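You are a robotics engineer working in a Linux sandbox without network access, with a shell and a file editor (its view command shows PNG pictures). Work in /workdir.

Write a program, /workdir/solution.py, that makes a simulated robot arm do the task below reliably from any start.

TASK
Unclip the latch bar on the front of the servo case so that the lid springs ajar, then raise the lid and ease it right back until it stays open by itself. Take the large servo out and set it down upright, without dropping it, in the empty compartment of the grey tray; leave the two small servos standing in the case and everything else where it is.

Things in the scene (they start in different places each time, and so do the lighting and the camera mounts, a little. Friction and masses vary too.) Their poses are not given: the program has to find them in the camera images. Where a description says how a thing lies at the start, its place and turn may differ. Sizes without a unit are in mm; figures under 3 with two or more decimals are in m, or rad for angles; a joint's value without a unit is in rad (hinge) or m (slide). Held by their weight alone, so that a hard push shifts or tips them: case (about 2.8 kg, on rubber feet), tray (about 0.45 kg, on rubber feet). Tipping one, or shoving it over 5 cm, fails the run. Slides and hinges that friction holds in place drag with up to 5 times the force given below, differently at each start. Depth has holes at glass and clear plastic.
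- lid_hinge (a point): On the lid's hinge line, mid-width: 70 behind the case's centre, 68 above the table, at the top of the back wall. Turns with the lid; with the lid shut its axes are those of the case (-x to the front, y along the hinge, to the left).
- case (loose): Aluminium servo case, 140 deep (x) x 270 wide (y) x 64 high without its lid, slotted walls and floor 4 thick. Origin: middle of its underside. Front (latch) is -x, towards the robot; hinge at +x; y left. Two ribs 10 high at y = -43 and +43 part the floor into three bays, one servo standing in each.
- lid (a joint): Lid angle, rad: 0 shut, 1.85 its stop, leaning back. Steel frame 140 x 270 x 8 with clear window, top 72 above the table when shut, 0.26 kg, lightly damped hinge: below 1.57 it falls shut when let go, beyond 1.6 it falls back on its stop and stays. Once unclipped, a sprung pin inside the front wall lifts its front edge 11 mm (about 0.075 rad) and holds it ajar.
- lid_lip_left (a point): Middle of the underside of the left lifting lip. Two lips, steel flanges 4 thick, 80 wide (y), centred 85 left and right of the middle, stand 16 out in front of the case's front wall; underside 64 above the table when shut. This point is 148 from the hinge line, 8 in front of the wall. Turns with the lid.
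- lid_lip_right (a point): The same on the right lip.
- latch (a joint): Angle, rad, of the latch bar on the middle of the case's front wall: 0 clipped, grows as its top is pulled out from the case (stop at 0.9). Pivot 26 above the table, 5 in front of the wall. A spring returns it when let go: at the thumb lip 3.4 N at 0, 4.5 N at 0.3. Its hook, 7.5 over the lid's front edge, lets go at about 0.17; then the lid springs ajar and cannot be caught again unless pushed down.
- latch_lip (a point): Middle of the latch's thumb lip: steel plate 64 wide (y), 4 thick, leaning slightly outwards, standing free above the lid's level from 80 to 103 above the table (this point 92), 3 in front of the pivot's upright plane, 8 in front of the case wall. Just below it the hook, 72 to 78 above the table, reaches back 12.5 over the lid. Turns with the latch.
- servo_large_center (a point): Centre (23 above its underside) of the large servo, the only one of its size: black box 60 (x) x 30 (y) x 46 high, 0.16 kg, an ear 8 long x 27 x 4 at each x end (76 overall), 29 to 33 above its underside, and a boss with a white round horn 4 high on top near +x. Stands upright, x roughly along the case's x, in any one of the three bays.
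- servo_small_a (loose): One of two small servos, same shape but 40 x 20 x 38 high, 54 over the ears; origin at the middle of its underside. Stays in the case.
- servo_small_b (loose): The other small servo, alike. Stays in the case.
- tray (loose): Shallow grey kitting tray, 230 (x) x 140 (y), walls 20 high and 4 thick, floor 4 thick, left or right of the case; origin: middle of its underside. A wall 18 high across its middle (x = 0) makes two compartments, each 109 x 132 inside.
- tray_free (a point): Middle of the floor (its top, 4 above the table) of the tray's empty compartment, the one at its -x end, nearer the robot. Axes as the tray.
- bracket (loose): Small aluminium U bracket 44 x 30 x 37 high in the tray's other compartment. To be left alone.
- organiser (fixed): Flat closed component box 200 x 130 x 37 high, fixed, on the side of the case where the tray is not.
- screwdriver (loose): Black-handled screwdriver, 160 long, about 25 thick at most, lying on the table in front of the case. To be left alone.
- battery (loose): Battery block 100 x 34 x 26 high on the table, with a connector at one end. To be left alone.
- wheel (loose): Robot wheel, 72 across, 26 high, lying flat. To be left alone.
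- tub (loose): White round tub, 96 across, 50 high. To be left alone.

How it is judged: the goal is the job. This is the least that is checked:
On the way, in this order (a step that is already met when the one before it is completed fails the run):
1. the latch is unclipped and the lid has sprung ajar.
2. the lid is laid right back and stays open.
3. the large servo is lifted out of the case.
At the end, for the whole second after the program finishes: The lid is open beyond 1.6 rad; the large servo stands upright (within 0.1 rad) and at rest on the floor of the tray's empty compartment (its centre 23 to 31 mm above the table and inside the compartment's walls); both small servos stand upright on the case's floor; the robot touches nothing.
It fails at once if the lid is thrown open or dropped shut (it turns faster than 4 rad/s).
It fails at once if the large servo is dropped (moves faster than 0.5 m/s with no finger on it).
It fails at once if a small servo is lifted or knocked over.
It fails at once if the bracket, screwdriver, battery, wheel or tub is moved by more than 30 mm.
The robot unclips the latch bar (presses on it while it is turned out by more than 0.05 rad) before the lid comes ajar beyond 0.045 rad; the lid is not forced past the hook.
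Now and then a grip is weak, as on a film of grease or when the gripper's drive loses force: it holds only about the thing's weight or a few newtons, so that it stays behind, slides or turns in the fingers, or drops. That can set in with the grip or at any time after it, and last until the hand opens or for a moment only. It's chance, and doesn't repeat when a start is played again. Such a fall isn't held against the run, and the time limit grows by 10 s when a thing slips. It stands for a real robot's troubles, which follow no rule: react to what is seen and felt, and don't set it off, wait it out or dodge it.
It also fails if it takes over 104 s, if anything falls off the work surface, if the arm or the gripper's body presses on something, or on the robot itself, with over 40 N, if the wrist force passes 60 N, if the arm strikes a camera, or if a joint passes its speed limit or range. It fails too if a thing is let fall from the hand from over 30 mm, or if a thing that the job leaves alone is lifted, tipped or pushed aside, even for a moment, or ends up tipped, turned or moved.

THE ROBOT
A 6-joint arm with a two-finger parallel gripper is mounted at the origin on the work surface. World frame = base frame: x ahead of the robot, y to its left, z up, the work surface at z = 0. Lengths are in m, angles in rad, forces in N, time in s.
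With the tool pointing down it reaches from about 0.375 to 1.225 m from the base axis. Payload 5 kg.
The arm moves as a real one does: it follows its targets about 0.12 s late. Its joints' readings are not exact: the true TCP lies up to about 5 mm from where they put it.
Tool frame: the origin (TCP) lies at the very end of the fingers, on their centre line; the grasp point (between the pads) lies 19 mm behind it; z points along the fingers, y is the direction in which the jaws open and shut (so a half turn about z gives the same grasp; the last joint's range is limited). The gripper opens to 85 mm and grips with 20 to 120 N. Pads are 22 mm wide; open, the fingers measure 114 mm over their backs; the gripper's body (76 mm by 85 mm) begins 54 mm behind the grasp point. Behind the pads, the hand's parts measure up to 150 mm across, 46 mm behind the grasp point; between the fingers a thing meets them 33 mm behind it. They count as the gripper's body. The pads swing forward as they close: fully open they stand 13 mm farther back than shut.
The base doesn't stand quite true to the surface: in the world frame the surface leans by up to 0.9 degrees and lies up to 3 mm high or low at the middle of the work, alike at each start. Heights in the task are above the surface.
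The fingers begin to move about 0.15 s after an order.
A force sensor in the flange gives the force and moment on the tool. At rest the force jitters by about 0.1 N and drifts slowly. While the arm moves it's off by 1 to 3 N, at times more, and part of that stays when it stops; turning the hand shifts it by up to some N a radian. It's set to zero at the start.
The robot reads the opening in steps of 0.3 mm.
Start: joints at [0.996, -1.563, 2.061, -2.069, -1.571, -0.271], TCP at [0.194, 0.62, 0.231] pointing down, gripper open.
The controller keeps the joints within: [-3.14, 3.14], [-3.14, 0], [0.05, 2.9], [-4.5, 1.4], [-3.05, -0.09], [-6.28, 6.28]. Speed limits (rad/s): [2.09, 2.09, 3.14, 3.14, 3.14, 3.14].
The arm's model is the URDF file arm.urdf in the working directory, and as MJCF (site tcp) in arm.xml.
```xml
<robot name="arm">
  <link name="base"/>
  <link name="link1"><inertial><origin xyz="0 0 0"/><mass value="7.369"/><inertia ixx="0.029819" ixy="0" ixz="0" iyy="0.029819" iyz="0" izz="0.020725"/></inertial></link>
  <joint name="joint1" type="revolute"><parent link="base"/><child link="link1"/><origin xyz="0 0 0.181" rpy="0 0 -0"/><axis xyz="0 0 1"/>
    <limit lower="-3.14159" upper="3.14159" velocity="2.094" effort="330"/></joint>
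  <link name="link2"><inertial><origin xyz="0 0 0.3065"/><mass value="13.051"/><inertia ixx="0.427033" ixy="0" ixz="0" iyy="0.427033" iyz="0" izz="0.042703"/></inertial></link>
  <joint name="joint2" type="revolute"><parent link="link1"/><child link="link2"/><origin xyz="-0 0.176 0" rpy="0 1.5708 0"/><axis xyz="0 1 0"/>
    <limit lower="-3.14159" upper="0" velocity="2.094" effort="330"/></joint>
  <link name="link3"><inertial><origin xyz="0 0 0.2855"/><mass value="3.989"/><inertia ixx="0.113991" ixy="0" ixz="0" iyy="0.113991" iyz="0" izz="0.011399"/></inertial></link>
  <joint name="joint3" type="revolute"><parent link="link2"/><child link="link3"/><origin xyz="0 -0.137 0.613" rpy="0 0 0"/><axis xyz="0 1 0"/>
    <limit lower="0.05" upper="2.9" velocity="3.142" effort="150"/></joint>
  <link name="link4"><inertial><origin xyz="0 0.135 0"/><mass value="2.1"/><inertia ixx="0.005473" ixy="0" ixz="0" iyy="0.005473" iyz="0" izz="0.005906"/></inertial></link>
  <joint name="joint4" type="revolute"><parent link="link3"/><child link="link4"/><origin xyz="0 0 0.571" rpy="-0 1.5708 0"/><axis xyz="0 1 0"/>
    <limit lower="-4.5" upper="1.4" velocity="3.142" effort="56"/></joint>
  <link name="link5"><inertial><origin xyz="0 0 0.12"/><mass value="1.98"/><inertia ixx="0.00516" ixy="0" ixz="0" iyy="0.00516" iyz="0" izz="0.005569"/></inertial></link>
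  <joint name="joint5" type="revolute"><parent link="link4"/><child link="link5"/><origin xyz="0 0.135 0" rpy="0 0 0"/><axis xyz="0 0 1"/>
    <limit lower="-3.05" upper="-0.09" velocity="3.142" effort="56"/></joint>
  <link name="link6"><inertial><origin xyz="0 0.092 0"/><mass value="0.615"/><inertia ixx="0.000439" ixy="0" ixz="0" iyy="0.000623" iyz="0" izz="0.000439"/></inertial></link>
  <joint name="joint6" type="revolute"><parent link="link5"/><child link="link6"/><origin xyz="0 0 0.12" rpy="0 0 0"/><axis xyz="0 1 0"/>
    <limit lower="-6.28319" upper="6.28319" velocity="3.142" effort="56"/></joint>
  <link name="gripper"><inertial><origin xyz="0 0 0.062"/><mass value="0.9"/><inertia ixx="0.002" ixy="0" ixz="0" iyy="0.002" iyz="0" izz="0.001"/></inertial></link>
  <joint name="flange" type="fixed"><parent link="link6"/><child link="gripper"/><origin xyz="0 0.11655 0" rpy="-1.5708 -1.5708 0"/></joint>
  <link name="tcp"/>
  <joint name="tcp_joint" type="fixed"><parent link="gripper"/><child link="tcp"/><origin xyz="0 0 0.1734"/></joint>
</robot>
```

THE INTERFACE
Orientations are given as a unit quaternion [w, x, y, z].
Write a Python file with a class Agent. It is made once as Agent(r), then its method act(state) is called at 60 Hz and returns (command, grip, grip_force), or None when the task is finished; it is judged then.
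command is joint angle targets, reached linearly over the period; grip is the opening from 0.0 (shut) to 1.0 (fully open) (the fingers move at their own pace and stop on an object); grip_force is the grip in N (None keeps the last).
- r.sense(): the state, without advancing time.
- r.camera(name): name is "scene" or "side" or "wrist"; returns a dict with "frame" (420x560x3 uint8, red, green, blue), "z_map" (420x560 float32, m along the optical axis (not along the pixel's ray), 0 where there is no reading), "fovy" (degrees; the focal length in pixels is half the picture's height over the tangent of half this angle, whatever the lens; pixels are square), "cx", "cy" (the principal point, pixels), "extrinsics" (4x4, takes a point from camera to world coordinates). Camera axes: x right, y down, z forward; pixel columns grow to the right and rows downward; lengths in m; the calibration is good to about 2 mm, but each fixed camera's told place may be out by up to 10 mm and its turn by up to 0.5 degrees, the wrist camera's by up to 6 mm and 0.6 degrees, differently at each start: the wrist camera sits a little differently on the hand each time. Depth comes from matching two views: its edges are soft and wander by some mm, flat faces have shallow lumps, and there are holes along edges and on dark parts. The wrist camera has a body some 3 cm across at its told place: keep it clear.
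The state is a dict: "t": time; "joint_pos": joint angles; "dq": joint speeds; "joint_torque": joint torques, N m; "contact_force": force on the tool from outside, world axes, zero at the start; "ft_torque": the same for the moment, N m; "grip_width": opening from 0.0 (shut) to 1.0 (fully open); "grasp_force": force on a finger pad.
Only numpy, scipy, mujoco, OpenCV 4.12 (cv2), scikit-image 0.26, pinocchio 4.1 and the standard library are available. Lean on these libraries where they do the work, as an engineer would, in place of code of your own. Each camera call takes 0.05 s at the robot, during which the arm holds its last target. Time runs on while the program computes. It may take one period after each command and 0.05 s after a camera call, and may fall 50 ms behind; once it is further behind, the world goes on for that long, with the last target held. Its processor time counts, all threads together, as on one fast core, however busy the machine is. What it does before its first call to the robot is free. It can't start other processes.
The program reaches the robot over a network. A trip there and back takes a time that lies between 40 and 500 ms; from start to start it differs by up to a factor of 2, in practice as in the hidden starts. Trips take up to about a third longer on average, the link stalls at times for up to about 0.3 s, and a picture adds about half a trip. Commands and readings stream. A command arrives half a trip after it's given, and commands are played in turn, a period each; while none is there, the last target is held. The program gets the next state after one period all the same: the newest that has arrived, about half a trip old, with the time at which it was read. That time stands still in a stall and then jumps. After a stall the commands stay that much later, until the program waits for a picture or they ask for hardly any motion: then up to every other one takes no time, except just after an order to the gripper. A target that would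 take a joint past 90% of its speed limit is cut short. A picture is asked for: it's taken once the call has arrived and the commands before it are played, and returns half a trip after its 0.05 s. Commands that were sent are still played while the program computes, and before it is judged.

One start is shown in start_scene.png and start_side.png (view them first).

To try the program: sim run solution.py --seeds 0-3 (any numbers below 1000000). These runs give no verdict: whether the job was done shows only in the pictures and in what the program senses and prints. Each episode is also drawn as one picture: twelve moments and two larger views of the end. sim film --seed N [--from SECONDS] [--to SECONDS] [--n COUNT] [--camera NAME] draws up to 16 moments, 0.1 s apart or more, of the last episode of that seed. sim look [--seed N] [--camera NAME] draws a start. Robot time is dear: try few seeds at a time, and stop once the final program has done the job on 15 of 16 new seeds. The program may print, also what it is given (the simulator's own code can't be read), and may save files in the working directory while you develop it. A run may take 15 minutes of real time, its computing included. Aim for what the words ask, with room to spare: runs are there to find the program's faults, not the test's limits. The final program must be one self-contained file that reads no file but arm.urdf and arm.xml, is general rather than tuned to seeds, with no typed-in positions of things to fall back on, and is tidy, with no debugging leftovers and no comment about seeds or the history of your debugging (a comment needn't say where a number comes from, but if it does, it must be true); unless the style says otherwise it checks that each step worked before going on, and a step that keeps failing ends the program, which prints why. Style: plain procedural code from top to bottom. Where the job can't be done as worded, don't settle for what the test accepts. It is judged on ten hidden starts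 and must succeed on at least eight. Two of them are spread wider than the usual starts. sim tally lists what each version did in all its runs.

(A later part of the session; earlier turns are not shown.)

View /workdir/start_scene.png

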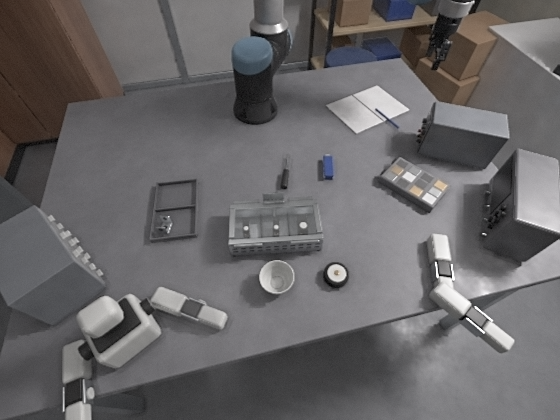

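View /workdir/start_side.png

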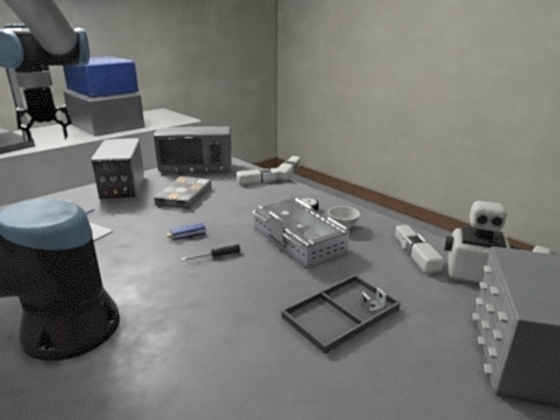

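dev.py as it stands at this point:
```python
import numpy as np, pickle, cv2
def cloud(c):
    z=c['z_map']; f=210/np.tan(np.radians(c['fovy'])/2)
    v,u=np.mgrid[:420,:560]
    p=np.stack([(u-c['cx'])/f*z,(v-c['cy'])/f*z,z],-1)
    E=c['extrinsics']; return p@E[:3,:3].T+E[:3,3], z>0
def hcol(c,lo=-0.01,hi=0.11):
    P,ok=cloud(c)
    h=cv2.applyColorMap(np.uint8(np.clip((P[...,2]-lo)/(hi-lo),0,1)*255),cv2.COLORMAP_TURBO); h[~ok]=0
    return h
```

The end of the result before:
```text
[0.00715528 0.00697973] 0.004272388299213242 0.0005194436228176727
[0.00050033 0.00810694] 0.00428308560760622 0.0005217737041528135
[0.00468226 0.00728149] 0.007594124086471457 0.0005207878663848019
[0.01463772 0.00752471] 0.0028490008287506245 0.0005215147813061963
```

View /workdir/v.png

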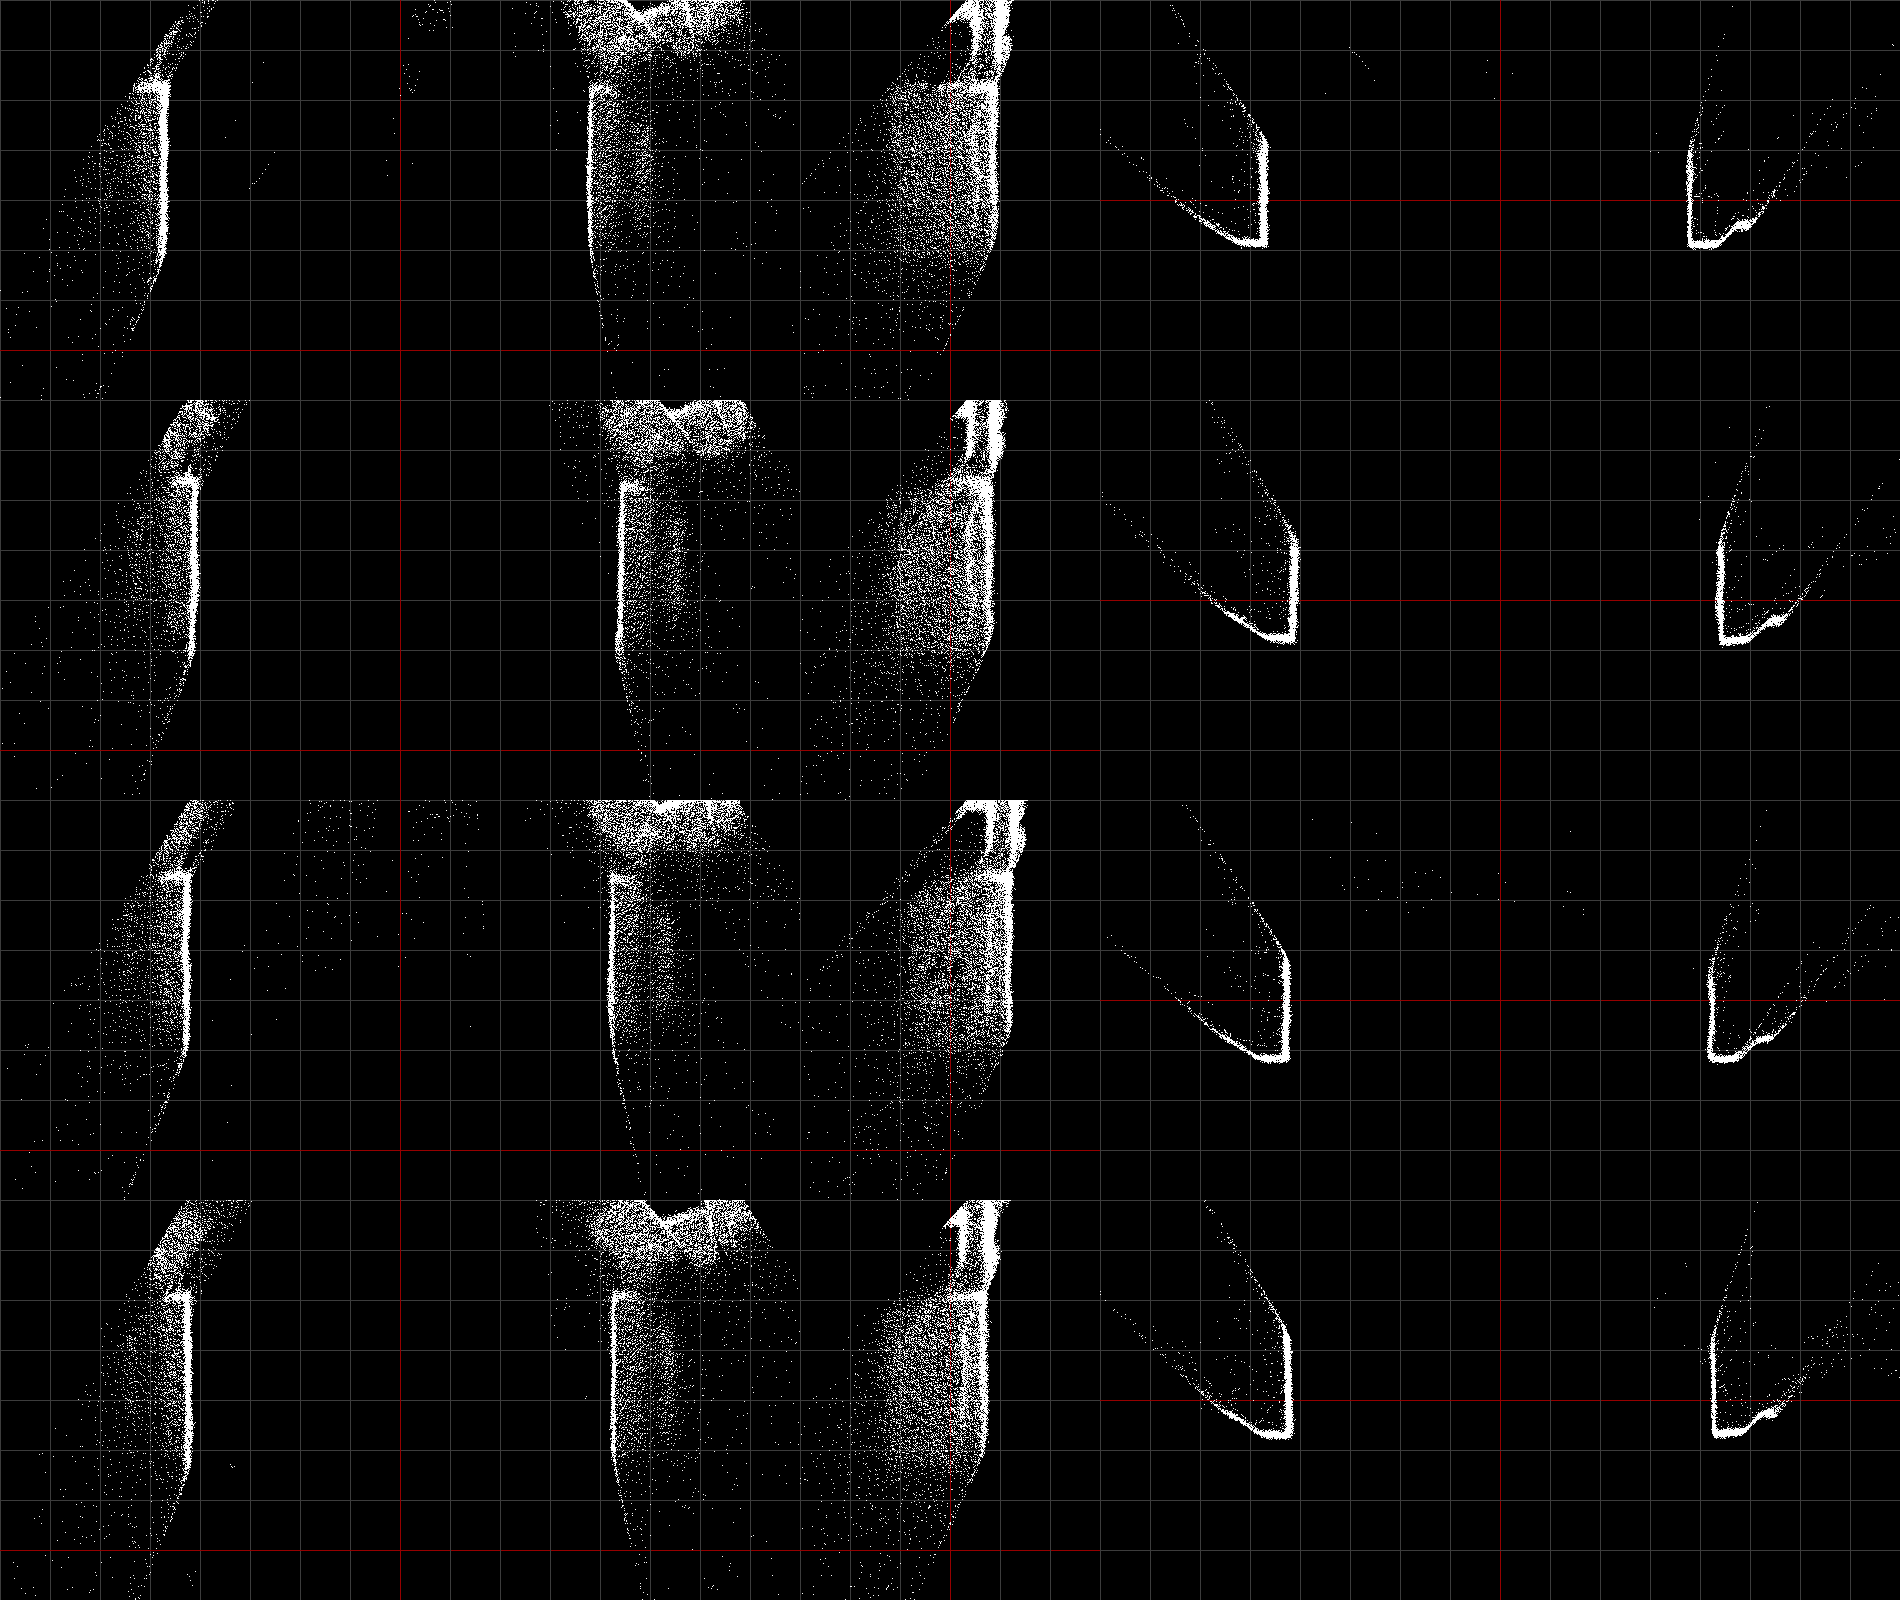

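```bash
cd /workdir; cat > base.py <<'E'
"""Open the servo case and move its large servo to the empty compartment of the tray.

The job is one script, job(), written as a generator: each `yield` hands one command to the robot.
Lengths are in m. Poses are 4x4 matrices.
"""
from types import SimpleNamespace

import cv2
import mujoco
import numpy as np
from scipy.optimize import least_squares
from scipy.spatial.transform import Rotation

DT = 1 / 60
MM = 0.001
JAW_MAX = 0.085
JOINT_LOW = np.array([-3.14, -3.14, 0.05, -4.5, -3.05, -6.28]) + 0.02
JOINT_HIGH = np.array([3.14, 0.0, 2.9, 1.4, -0.09, 6.28]) - 0.02
JOINT_SPEED = np.array([2.09, 2.09, 3.14, 3.14, 3.14, 3.14])

MODEL = mujoco.MjModel.from_xml_path("arm.xml")
DATA = mujoco.MjData(MODEL)
bot = SimpleNamespace()     # the link to the robot, its newest state and the last command


class Failed(Exception):
    """A step cannot be done; the message says why."""


# ---------------------------------------------------------------- geometry

def pose(xyz=(0, 0, 0), rotvec=(0, 0, 0)):
    T = np.eye(4)
    T[:3, :3] = Rotation.from_rotvec(rotvec).as_matrix()
    T[:3, 3] = xyz
    return T


def apply(T, points):
    return np.asarray(points) @ T[:3, :3].T + T[:3, 3]


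def local(T, points):
    return (np.asarray(points) - T[:3, 3]) @ T[:3, :3]


def turn_between(A, B):
    return Rotation.from_matrix(B[:3, :3] @ A[:3, :3].T).as_rotvec()


def yaw_of(T):
    return np.arctan2(T[1, 0], T[0, 0])


def hand_down(xyz, yaw=0.0):
    """Tool pointing down, jaws along y, the wrist camera on the -x side."""
    return pose(xyz, (0, 0, yaw)) @ pose(rotvec=(0, np.pi, 0))


def fk(q):
    DATA.qpos[:] = q
    mujoco.mj_kinematics(MODEL, DATA)
    T = np.eye(4)
    T[:3, :3] = DATA.site_xmat[0].reshape(3, 3)
    T[:3, 3] = DATA.site_xpos[0]
    return T


def ik(T, q):
    """Joint angles near q that put the tool at T, or None."""
    q = np.array(q)
    J = np.zeros((6, 6))
    for _ in range(60):
        now = fk(q)
        error = np.r_[T[:3, 3] - now[:3, 3], turn_between(now, T)]
        if np.abs(error).max() < 2e-5:
            return q if np.all((q > JOINT_LOW) & (q < JOINT_HIGH)) else None
        mujoco.mj_comPos(MODEL, DATA)
        mujoco.mj_jacSite(MODEL, DATA, J[:3], J[3:], 0)
        step = np.linalg.solve(J.T @ J + 1e-6 * np.eye(6), J.T @ error)
        q += step * min(1, 0.4 / np.abs(step).max())
    return None


def joints_for(T):
    """Joint angles for a distant pose, in the arm's usual posture."""
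    pan = np.arctan2(T[1, 3], T[0, 3]) - 0.3
    roll = (pan - yaw_of(T)) % (2 * np.pi) - 1.5 * np.pi
    q = ik(T, [pan, -1.6, 2.1, -2.07, -np.pi / 2, roll])
    if q is None:
        raise Failed(f"the pose at {T[:3, 3].round(3)} is out of reach")
    return q


def pad_setback(width):
    """How far behind the TCP the fingertips stand at this opening (they swing on 57.5 mm links)."""
    return 0.0572 - np.sqrt(0.0575 ** 2 - (width / 2 - 0.0055) ** 2)


# ---------------------------------------------------------------- motion

def ease(s):
    return s ** 3 * (10 - 15 * s + 6 * s * s)


def fractions(seconds):
    n = max(2, int(round(seconds / DT)))
    return np.arange(1, n + 1) / n


def tick():
    bot.state = yield bot.q.copy(), bot.width / JAW_MAX, bot.grip_force


def wait(seconds):
    for _ in fractions(seconds):
        yield from tick()


def settle():
    """Hold until the readings show the arm at rest on its target."""
    for _ in fractions(2.0):
        yield from tick()
        if np.abs(bot.state["joint_pos"] - bot.q).max() < 0.002 and np.abs(bot.state["dq"]).max() < 0.01:
            return


def step_to(T):
    q = ik(T, bot.q)
    if q is None:
        raise Failed(f"the pose at {T[:3, 3].round(3)} is out of reach")
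    bot.q = q
    yield from tick()


def swing(T):
    """Move to T along a straight line in joint space."""
    start, goal = bot.q, joints_for(T)
    seconds = max(0.7, 1.875 * np.max(np.abs(goal - start) / JOINT_SPEED) / 0.65)
    for s in fractions(seconds):
        bot.q = start + ease(s) * (goal - start)
        yield from tick()


def move(T, speed=0.15):
    """Move to T along a straight line, at this mean speed."""
    start = fk(bot.q)
    shift, turn = T[:3, 3] - start[:3, 3], turn_between(start, T)
    for s in fractions(max(0.45, np.linalg.norm(shift) / speed, np.linalg.norm(turn) / 0.9)):
        between = pose(start[:3, 3] + ease(s) * shift, ease(s) * turn)
        between[:3, :3] = between[:3, :3] @ start[:3, :3]
        yield from step_to(between)


# ---------------------------------------------------------------- seeing

def cloud(shot):
    """World points of a picture, as an image, and a mask of those that have a reading."""
    z = shot["z_map"]
    focal = z.shape[0] / 2 / np.tan(np.radians(shot["fovy"]) / 2)
    v, u = np.indices(z.shape)
    points = np.dstack([(u - shot["cx"]) / focal * z, (v - shot["cy"]) / focal * z, z])
    return apply(shot["extrinsics"], points), z > 0


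def mode(values, band=0.7 * MM):
    """The most crowded value."""
    values = np.sort(values)
    ends = np.searchsorted(values, values + 2 * band)
    first = np.argmax(ends - np.arange(len(values)))
    return np.median(values[first:ends[first]])


def wrist_camera_offset():
    """Error of the wrist camera's told place, in the tool frame, from three faces of the open pads."""
    points, valid = cloud(bot.link.camera("wrist"))
    x, y, z = local(fk(bot.q), points[valid]).T
    pads = (z > -0.044) & (z < -0.022) & (np.abs(x) < 0.02) & (np.abs(y) < 0.06)
    if min(np.sum(pads & (y > 0)), np.sum(pads & (y < 0))) < 100:
        raise Failed("the wrist camera does not see both finger pads")
    dy = (mode(y[pads & (y > 0)]) + mode(y[pads & (y < 0)])) / 2
    across = np.abs(y - dy) - JAW_MAX / 2
    edge = (across > 0.0015) & (across < 0.0055)
    dx = mode(x[pads & edge]) - 0.011
    heel = -pad_setback(JAW_MAX) - 0.0375
    dz = mode(z[edge & (np.abs(x - dx - 0.006) < 0.0035) & (np.abs(z - heel) < 0.009)]) - heel
    return np.array([dx, dy, dz])


def table_frame(points):
    """A frame that lies in the table's surface, as these points show it."""
    near = points[np.abs(points[:, 2]) < 0.03][::5]
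    A = np.c_[near[:, :2], np.ones(len(near))]
    plane = np.array([0, 0, mode(near[:, 2], 0.002)])
    for band in (0.008, 0.005, 0.003, 0.002, 0.002):
        on = np.abs(A @ plane - near[:, 2]) < band
        plane = np.linalg.lstsq(A[on], near[on, 2], rcond=None)[0]
    return pose((0, 0, plane[2]), (plane[1], -plane[0], 0))


def height_map(points, low, high, cell):
    """Greatest height in each cell (rows along x, columns along y); NaN where nothing was seen."""
    shape = np.ceil((np.array(high) - low) / cell).astype(int)
    index = np.floor((points[:, :2] - low) / cell).astype(int)
    inside = np.all((index >= 0) & (index < shape), axis=1)
    heights = np.full(shape, np.nan, np.float32)
    np.fmax.at(heights, tuple(index[inside].T), points[inside, 2].astype(np.float32))
    return heights


def best_match(image, low, cell, weight, reach, yaws):
    """Slide and turn the pattern weight(x, y) over a top view; returns score, x, y and yaw."""
    n = int(reach / cell)
    x, y = np.mgrid[-n:n + 1, -n:n + 1] * cell
    best = (-np.inf,)
    for yaw in yaws:
        c, s = np.cos(yaw), np.sin(yaw)
        kernel = weight(c * x + s * y, c * y - s * x).astype(np.float32)
        score = cv2.filter2D(image.astype(np.float32), -1, kernel, borderType=cv2.BORDER_CONSTANT)
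        i, j = np.unravel_index(np.argmax(score), score.shape)
        best = max(best, (score[i, j], low[0] + (i + 0.5) * cell, low[1] + (j + 0.5) * cell, yaw))
    return best


def rect(x, y, half_x, half_y):
    return (np.abs(x) <= half_x) & (np.abs(y) <= half_y)


def contrast(on, off):
    return on / on.sum() - off / off.sum()


def lid_pattern(x, y):
    frame = rect(x, y, 0.070, 0.135) & ~rect(x, y, 0.052, 0.117)
    return contrast(frame, rect(x, y, 0.11, 0.165) & ~rect(x, y, 0.09, 0.145)) - rect(x, y, 0.04, 0.1) / rect(x, y, 0.04, 0.1).sum()


def tray_pattern(x, y):
    walls = rect(x, y, 0.118, 0.073) & ~rect(np.abs(x) - 0.0565, y, 0.051, 0.063)
    around = rect(x, y, 0.138, 0.093) & ~rect(x, y, 0.124, 0.079)
    return contrast(walls, around | rect(x + 0.0565, y, 0.044, 0.056))


def survey():
    """Rough poses of the case and the tray, from the scene camera."""
    points, valid = cloud(bot.link.camera("scene"))
    low, high, cell = np.array([0.2, -0.8]), np.array([1.0, 0.8]), 0.005
    points = points[valid & np.all((points[..., :2] > low) & (points[..., :2] < high), axis=2)]
    table = table_frame(points)
    heights = height_map(local(table, points), low, high, cell)
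    yaws = np.arange(-1.0, 1.01, 0.05)
    found = []
    for name, image, pattern, least in (
            ("case", np.abs(heights - 0.072) < 0.012, lid_pattern, 0.3),
            ("tray", np.clip(np.nan_to_num(heights) / 0.012, 0, 1), tray_pattern, 0.3)):
        score, x, y, yaw = best_match(image, low, cell, pattern, 0.2, yaws)
        print(name, score, x, y, yaw)
        if score < least:
            raise Failed(f"the scene camera does not show the {name}")
        found.append(pose((x, y, apply(table, (x, y, 0))[2]), (0, 0, yaw)))
    return found

E
cat > tail.py <<'E'

class Agent:
    def __init__(self, r):
        bot.link, bot.state = r, r.sense()
        bot.q, bot.width, bot.grip_force = np.array(bot.state["joint_pos"]), JAW_MAX, 20.0
        self.script = job()
        self.started = False

    def act(self, state):
        try:
            command = self.script.send(state if self.started else None)
        except StopIteration:
            return None
        self.started = True
        return command
E
cat > rec.py <<'E'

import pickle, os, time
_A = Agent
class _R:
    def __init__(s, r): s.r=r; s.shots=[]
    def sense(s): return s.r.sense()
    def camera(s, n):
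        c=s.r.camera(n); s.shots.append(dict(c,name=n,q=bot.q.copy(),t=bot.state['t'],width=bot.width)); return c
class Agent(_A):
    def __init__(s, r):
        s.R=_R(r); s.log=[]; super().__init__(s.R)
    def act(s, st):
        try: c=super().act(st)
        except Exception:
            import traceback; print(traceback.format_exc()); c=None
        if c is None:
            import hashlib
            k=len(os.listdir('/workdir/data'))
            pickle.dump(dict(shots=s.R.shots,log=s.log,off=getattr(bot,'camera_offset',None)),open(f'/workdir/data/r{k}.pkl','wb')); print('saved r',k)
        else: s.log.append((st,c))
        return c
E
python - <<'E'
from base import *
import pickle,time
for k in range(4):
    d=pickle.load(open(f'data/s{k}.pkl','rb'))
    bot.link=SimpleNamespace(camera=lambda n:d[n]);bot.q=d['state']['joint_pos']
    t=time.process_time();print(wrist_camera_offset()*1000);c,tr=survey();print(time.process_time()-t)
    print(joints_for(c@hand_down((-.09,0,.22))).round(2),joints_for(tr@hand_down((-.09,0,.22))).round(2))
E
```

```text
[-2.32085849 -4.62648276 -2.00432285]
case 0.91155267 0.6025 0.007499999999999951 0.20000000000000107
tray 0.60447997 0.47250000000000003 -0.4575 -0.049999999999999156
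2.6391185249999998
[-0.37 -1.8   2.3  -2.07 -1.57 -3.71] [-1.17 -1.64  2.18 -2.11 -1.57 -4.26]
[-3.1857634   1.46025408 -2.68552518]
case 0.8995696 0.5625 0.01749999999999996 -0.24999999999999933
tray 0.62243354 0.5375000000000001 -0.43750000000000006 0.15000000000000102
1.7011522240000003
[-0.29 -1.89  2.33 -2.01 -1.57 -3.18] [-1.07 -1.58  2.09 -2.08 -1.57 -4.36]
[ 0.74080721 -0.2387057  -4.03036891]
case 0.8810724 0.5725 -0.0025000000000000577 8.881784197001252e-16
tray 0.63531363 0.5025 -0.34750000000000003 -0.1999999999999993
1.7094866340000001
[-0.37 -1.87  2.34 -2.04 -1.57 -3.52] [-1.01 -1.77  2.27 -2.07 -1.57 -3.95]
[-4.24689985  0.17606323 -0.08613464]
case 0.8562346 0.5825 0.07250000000000001 -0.1999999999999993
tray 0.5454169 0.4275 -0.43750000000000006 -0.2999999999999994
1.6863572910000002
[-0.17 -1.82  2.31 -2.06 -1.57 -3.11] [-1.21 -1.75  2.27 -2.09 -1.57 -4.05]
```

```bash
cd /workdir; python - <<'E'
s=open('base.py').read()
s=s.replace("""    roll = (pan - yaw_of(T)) % (2 * np.pi) - 1.5 * np.pi
""","""    roll = (pan - yaw_of(T) + 5.8) % (2 * np.pi) - 5.8
""")
s=s.replace("MODEL = mujoco","cv2.setNumThreads(1)\nMODEL = mujoco")
open('base.py','w').write(s)
E
cat > job1.py <<'E'
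def job():
    bot.camera_offset = wrist_camera_offset()
    case, tray = survey()
    yield from move(pose((0, 0, 0.08)) @ fk(bot.q), 0.2)
    yield from swing(case @ hand_down((-0.07, 0, 0.22)))
    yield from settle()
    bot.link.camera("wrist")
    bot.width = 0
    yield from move(case @ hand_down((-0.09, 0, 0.17)))
    yield from settle()
    yield from wait(0.5)
    bot.link.camera("wrist")
    bot.width = 0.04
    yield from swing(tray @ hand_down((-0.03, 0, 0.17)))
    yield from settle()
    bot.link.camera("wrist")
E
cat base.py job1.py tail.py rec.py > try.py; sim run try.py --seeds 0-1
```

```text
seed 0: ran (10.77 s, 0.97 s of it while the program computed)
  peaks (forces smoothed over 0.04 s; joint_speed as a share of its limit): {'wrist_N': 4.83, 'joint_speed': 0.64}
  printed:
    case 0.9001883 0.5625 0.01749999999999996 -0.24999999999999933
    tray 0.60919344 0.5375000000000001 -0.43750000000000006 0.15000000000000102
    saved r 5
seed 1: ran (10.33 s, 0.89 s of it while the program computed)
  peaks (forces smoothed over 0.04 s; joint_speed as a share of its limit): {'wrist_N': 4.07, 'joint_speed': 0.65}
  printed:
    case 0.9002681 0.6025 0.007499999999999951 0.20000000000000107
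    tray 0.62013227 0.47250000000000003 -0.4575 -0.049999999999999156
    saved r 4
seed 0 drawn, picture: /workdir/pics/film_6_0.png
seed 1 drawn, picture: /workdir/pics/film_6_1.png
2 run
```

```bash
cd /workdir; sed -i "s/k=len(os.listdir('\/workdir\/data'))/k='%d_%d'%(len(os.listdir('\/workdir\/data')),int(s.R.shots[1]['z_map'].sum())%1000)/" rec.py; python - <<'E'
from dev import *
rows=[]
for k in (4,5):
    d=pickle.load(open(f'data/r{k}.pkl','rb'))
    S=d['shots'][2:]
    rows.append(np.hstack([c['frame'][...,::-1] for c in S]));rows.append(np.hstack([hcol(c) for c in S]))
cv2.imwrite('v.png',np.vstack(rows))
E
```

View /workdir/v.png

View /workdir/pics/film_6_0.png

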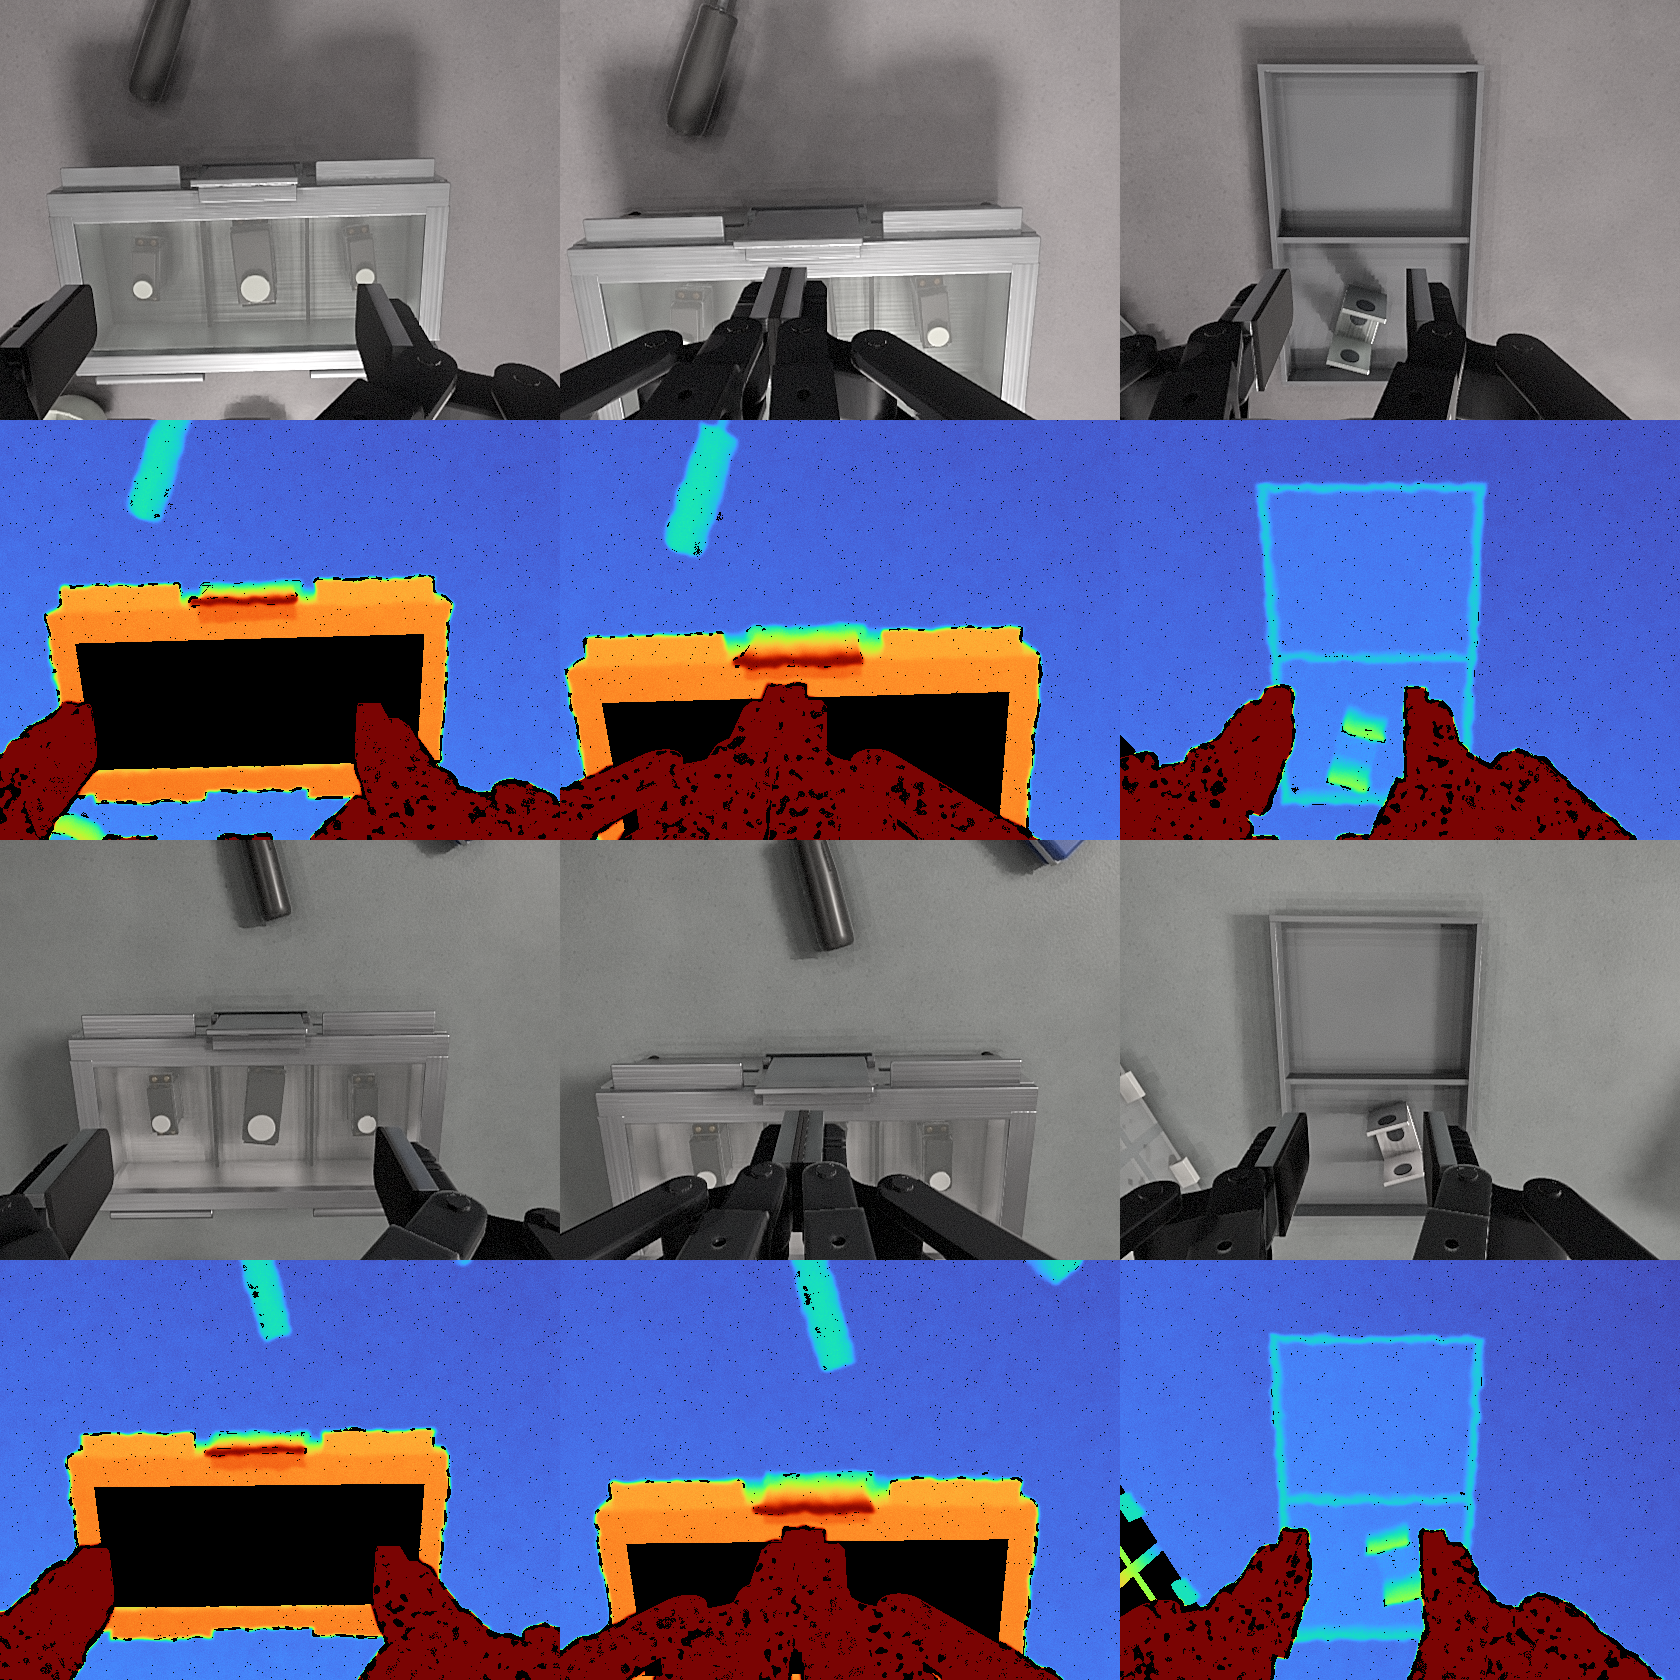

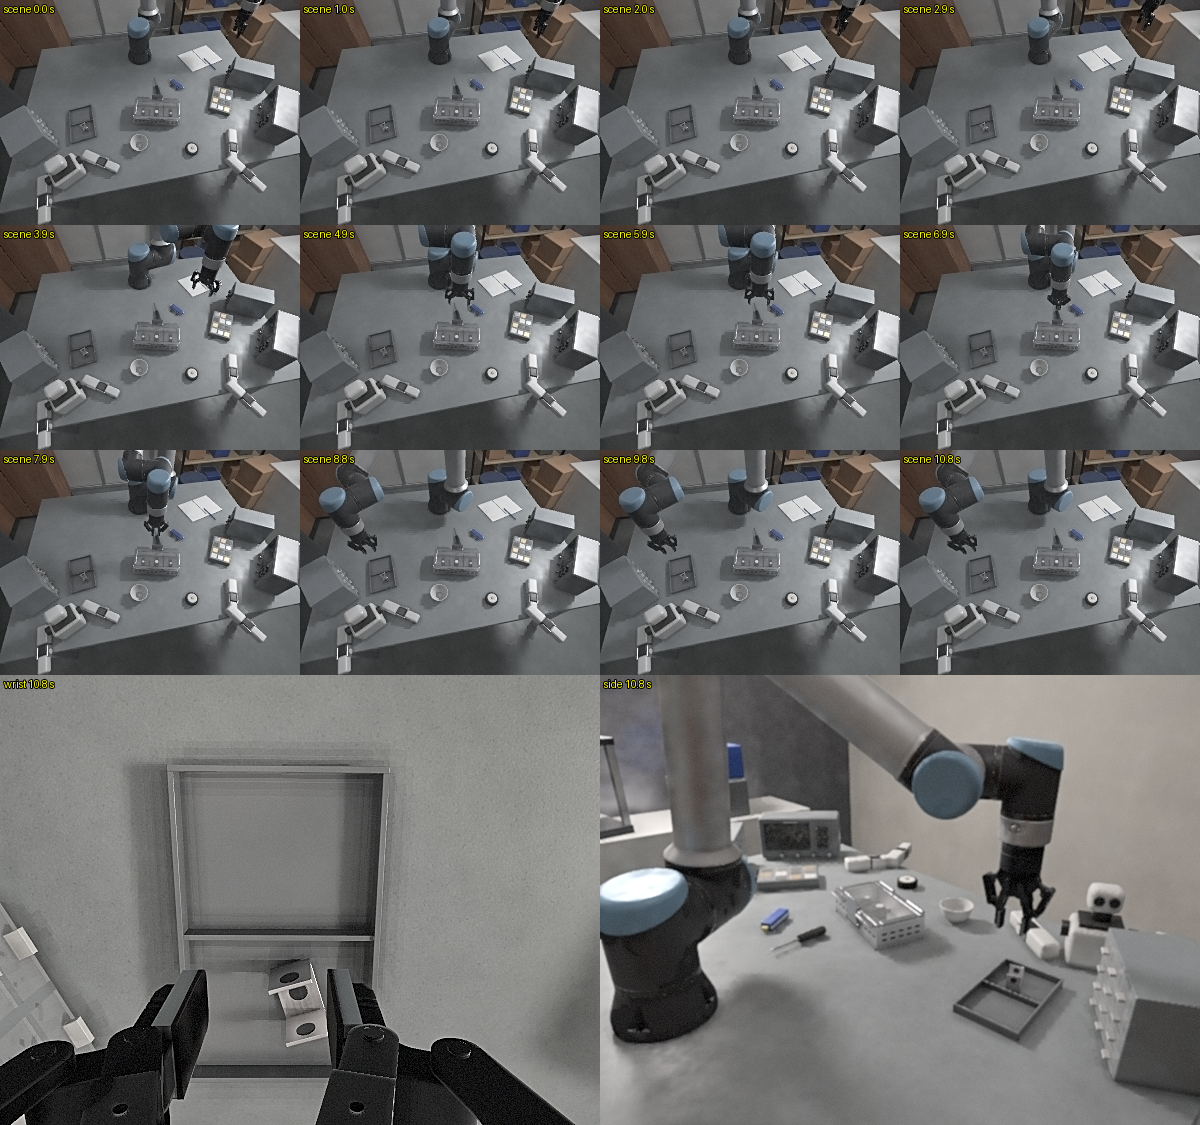

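```bash
cd /workdir; python - <<'E'
from base import *
from dev import hcol
import pickle
rows=[]
for k in (4,5):
    d=pickle.load(open(f'data/r{k}.pkl','rb'))
    c=dict(d['shots'][2]);E=c['extrinsics'].copy();E[:3,3]-=fk(c['q'])[:3,:3]@d['off'];c['extrinsics']=E
    P,ok=cloud(c);T=table_frame(P[ok]);print(T[2],d['off'])
    L=local(T,P);h=L[...,2]
    print('lid h',mode(h[ok&(h>.05)&(h<.1)]), 'tbl z',apply(T,(.55,0,0)))
    n,lab,st,_=cv2.connectedComponentsWithStats(cv2.morphologyEx(np.uint8(~ok),cv2.MORPH_OPEN,np.ones((7,7))))
    m=lab==1+np.argmax(st[1:,4])
    c1=dict(c,z_map=np.ones((420,560)));R=local(T,cloud(c1)[0]);o=local(T,E[:3,3]);R=R-o
    onp=o+R*((.072-o[2])/R[...,2])[...,None]
    r=cv2.minAreaRect(np.float32(onp[m][:,:2]));print(r)
    yaw=np.radians((r[2]+45)%90-45)
    F=T@pose((*r[0],.072),(0,0,yaw))
    x,y=np.mgrid[-.11:.11:.00025,-.16:.16:.00025]
    pc=local(E,apply(F,np.dstack([x,y,0*x])));f=210/np.tan(np.radians(c['fovy'])/2)
    u=np.float32(pc[...,0]/pc[...,2]*f+c['cx']);v=np.float32(pc[...,1]/pc[...,2]*f+c['cy'])
    ims=[cv2.remap(i,u,v,cv2.INTER_LINEAR) for i in (np.ascontiguousarray(c['frame'][...,::-1]),hcol(c,.03,.09))]
    for im in ims:
        cv2.rectangle(im,(100,160),(1180,720),(0,0,255));cv2.rectangle(im,(140,96),(460,160),(0,0,255));cv2.rectangle(im,(820,96),(1140,160),(0,0,255))
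    rows.append(np.hstack(ims))
cv2.imwrite('v.png',cv2.resize(np.vstack(rows),None,fx=.75,fy=.75,interpolation=cv2.INTER_AREA))
E
```

View /workdir/v.png

```text
[ 0.01829376 -0.00109423  0.99983206 -0.00618061] [-0.00211242 -0.00459158 -0.00195185]
lid h 0.07241614345563438 tbl z [5.49907960e-01 5.50527614e-06 3.88095300e-03]
((0.600583016872406, 0.006268292665481567), (0.09740441292524338, 0.23576852679252625), 13.070262908935547)
[ 0.01457173 -0.00736653  0.99986669 -0.00438493] [-0.00316041  0.00142853 -0.00276729]
lid h 0.07261939844601195 tbl z [5.49941604e-01 2.95213301e-05 3.62952543e-03]
((0.5688203573226929, 0.01404157280921936), (0.23692689836025238, 0.09777428954839706), 76.36854553222656)
```

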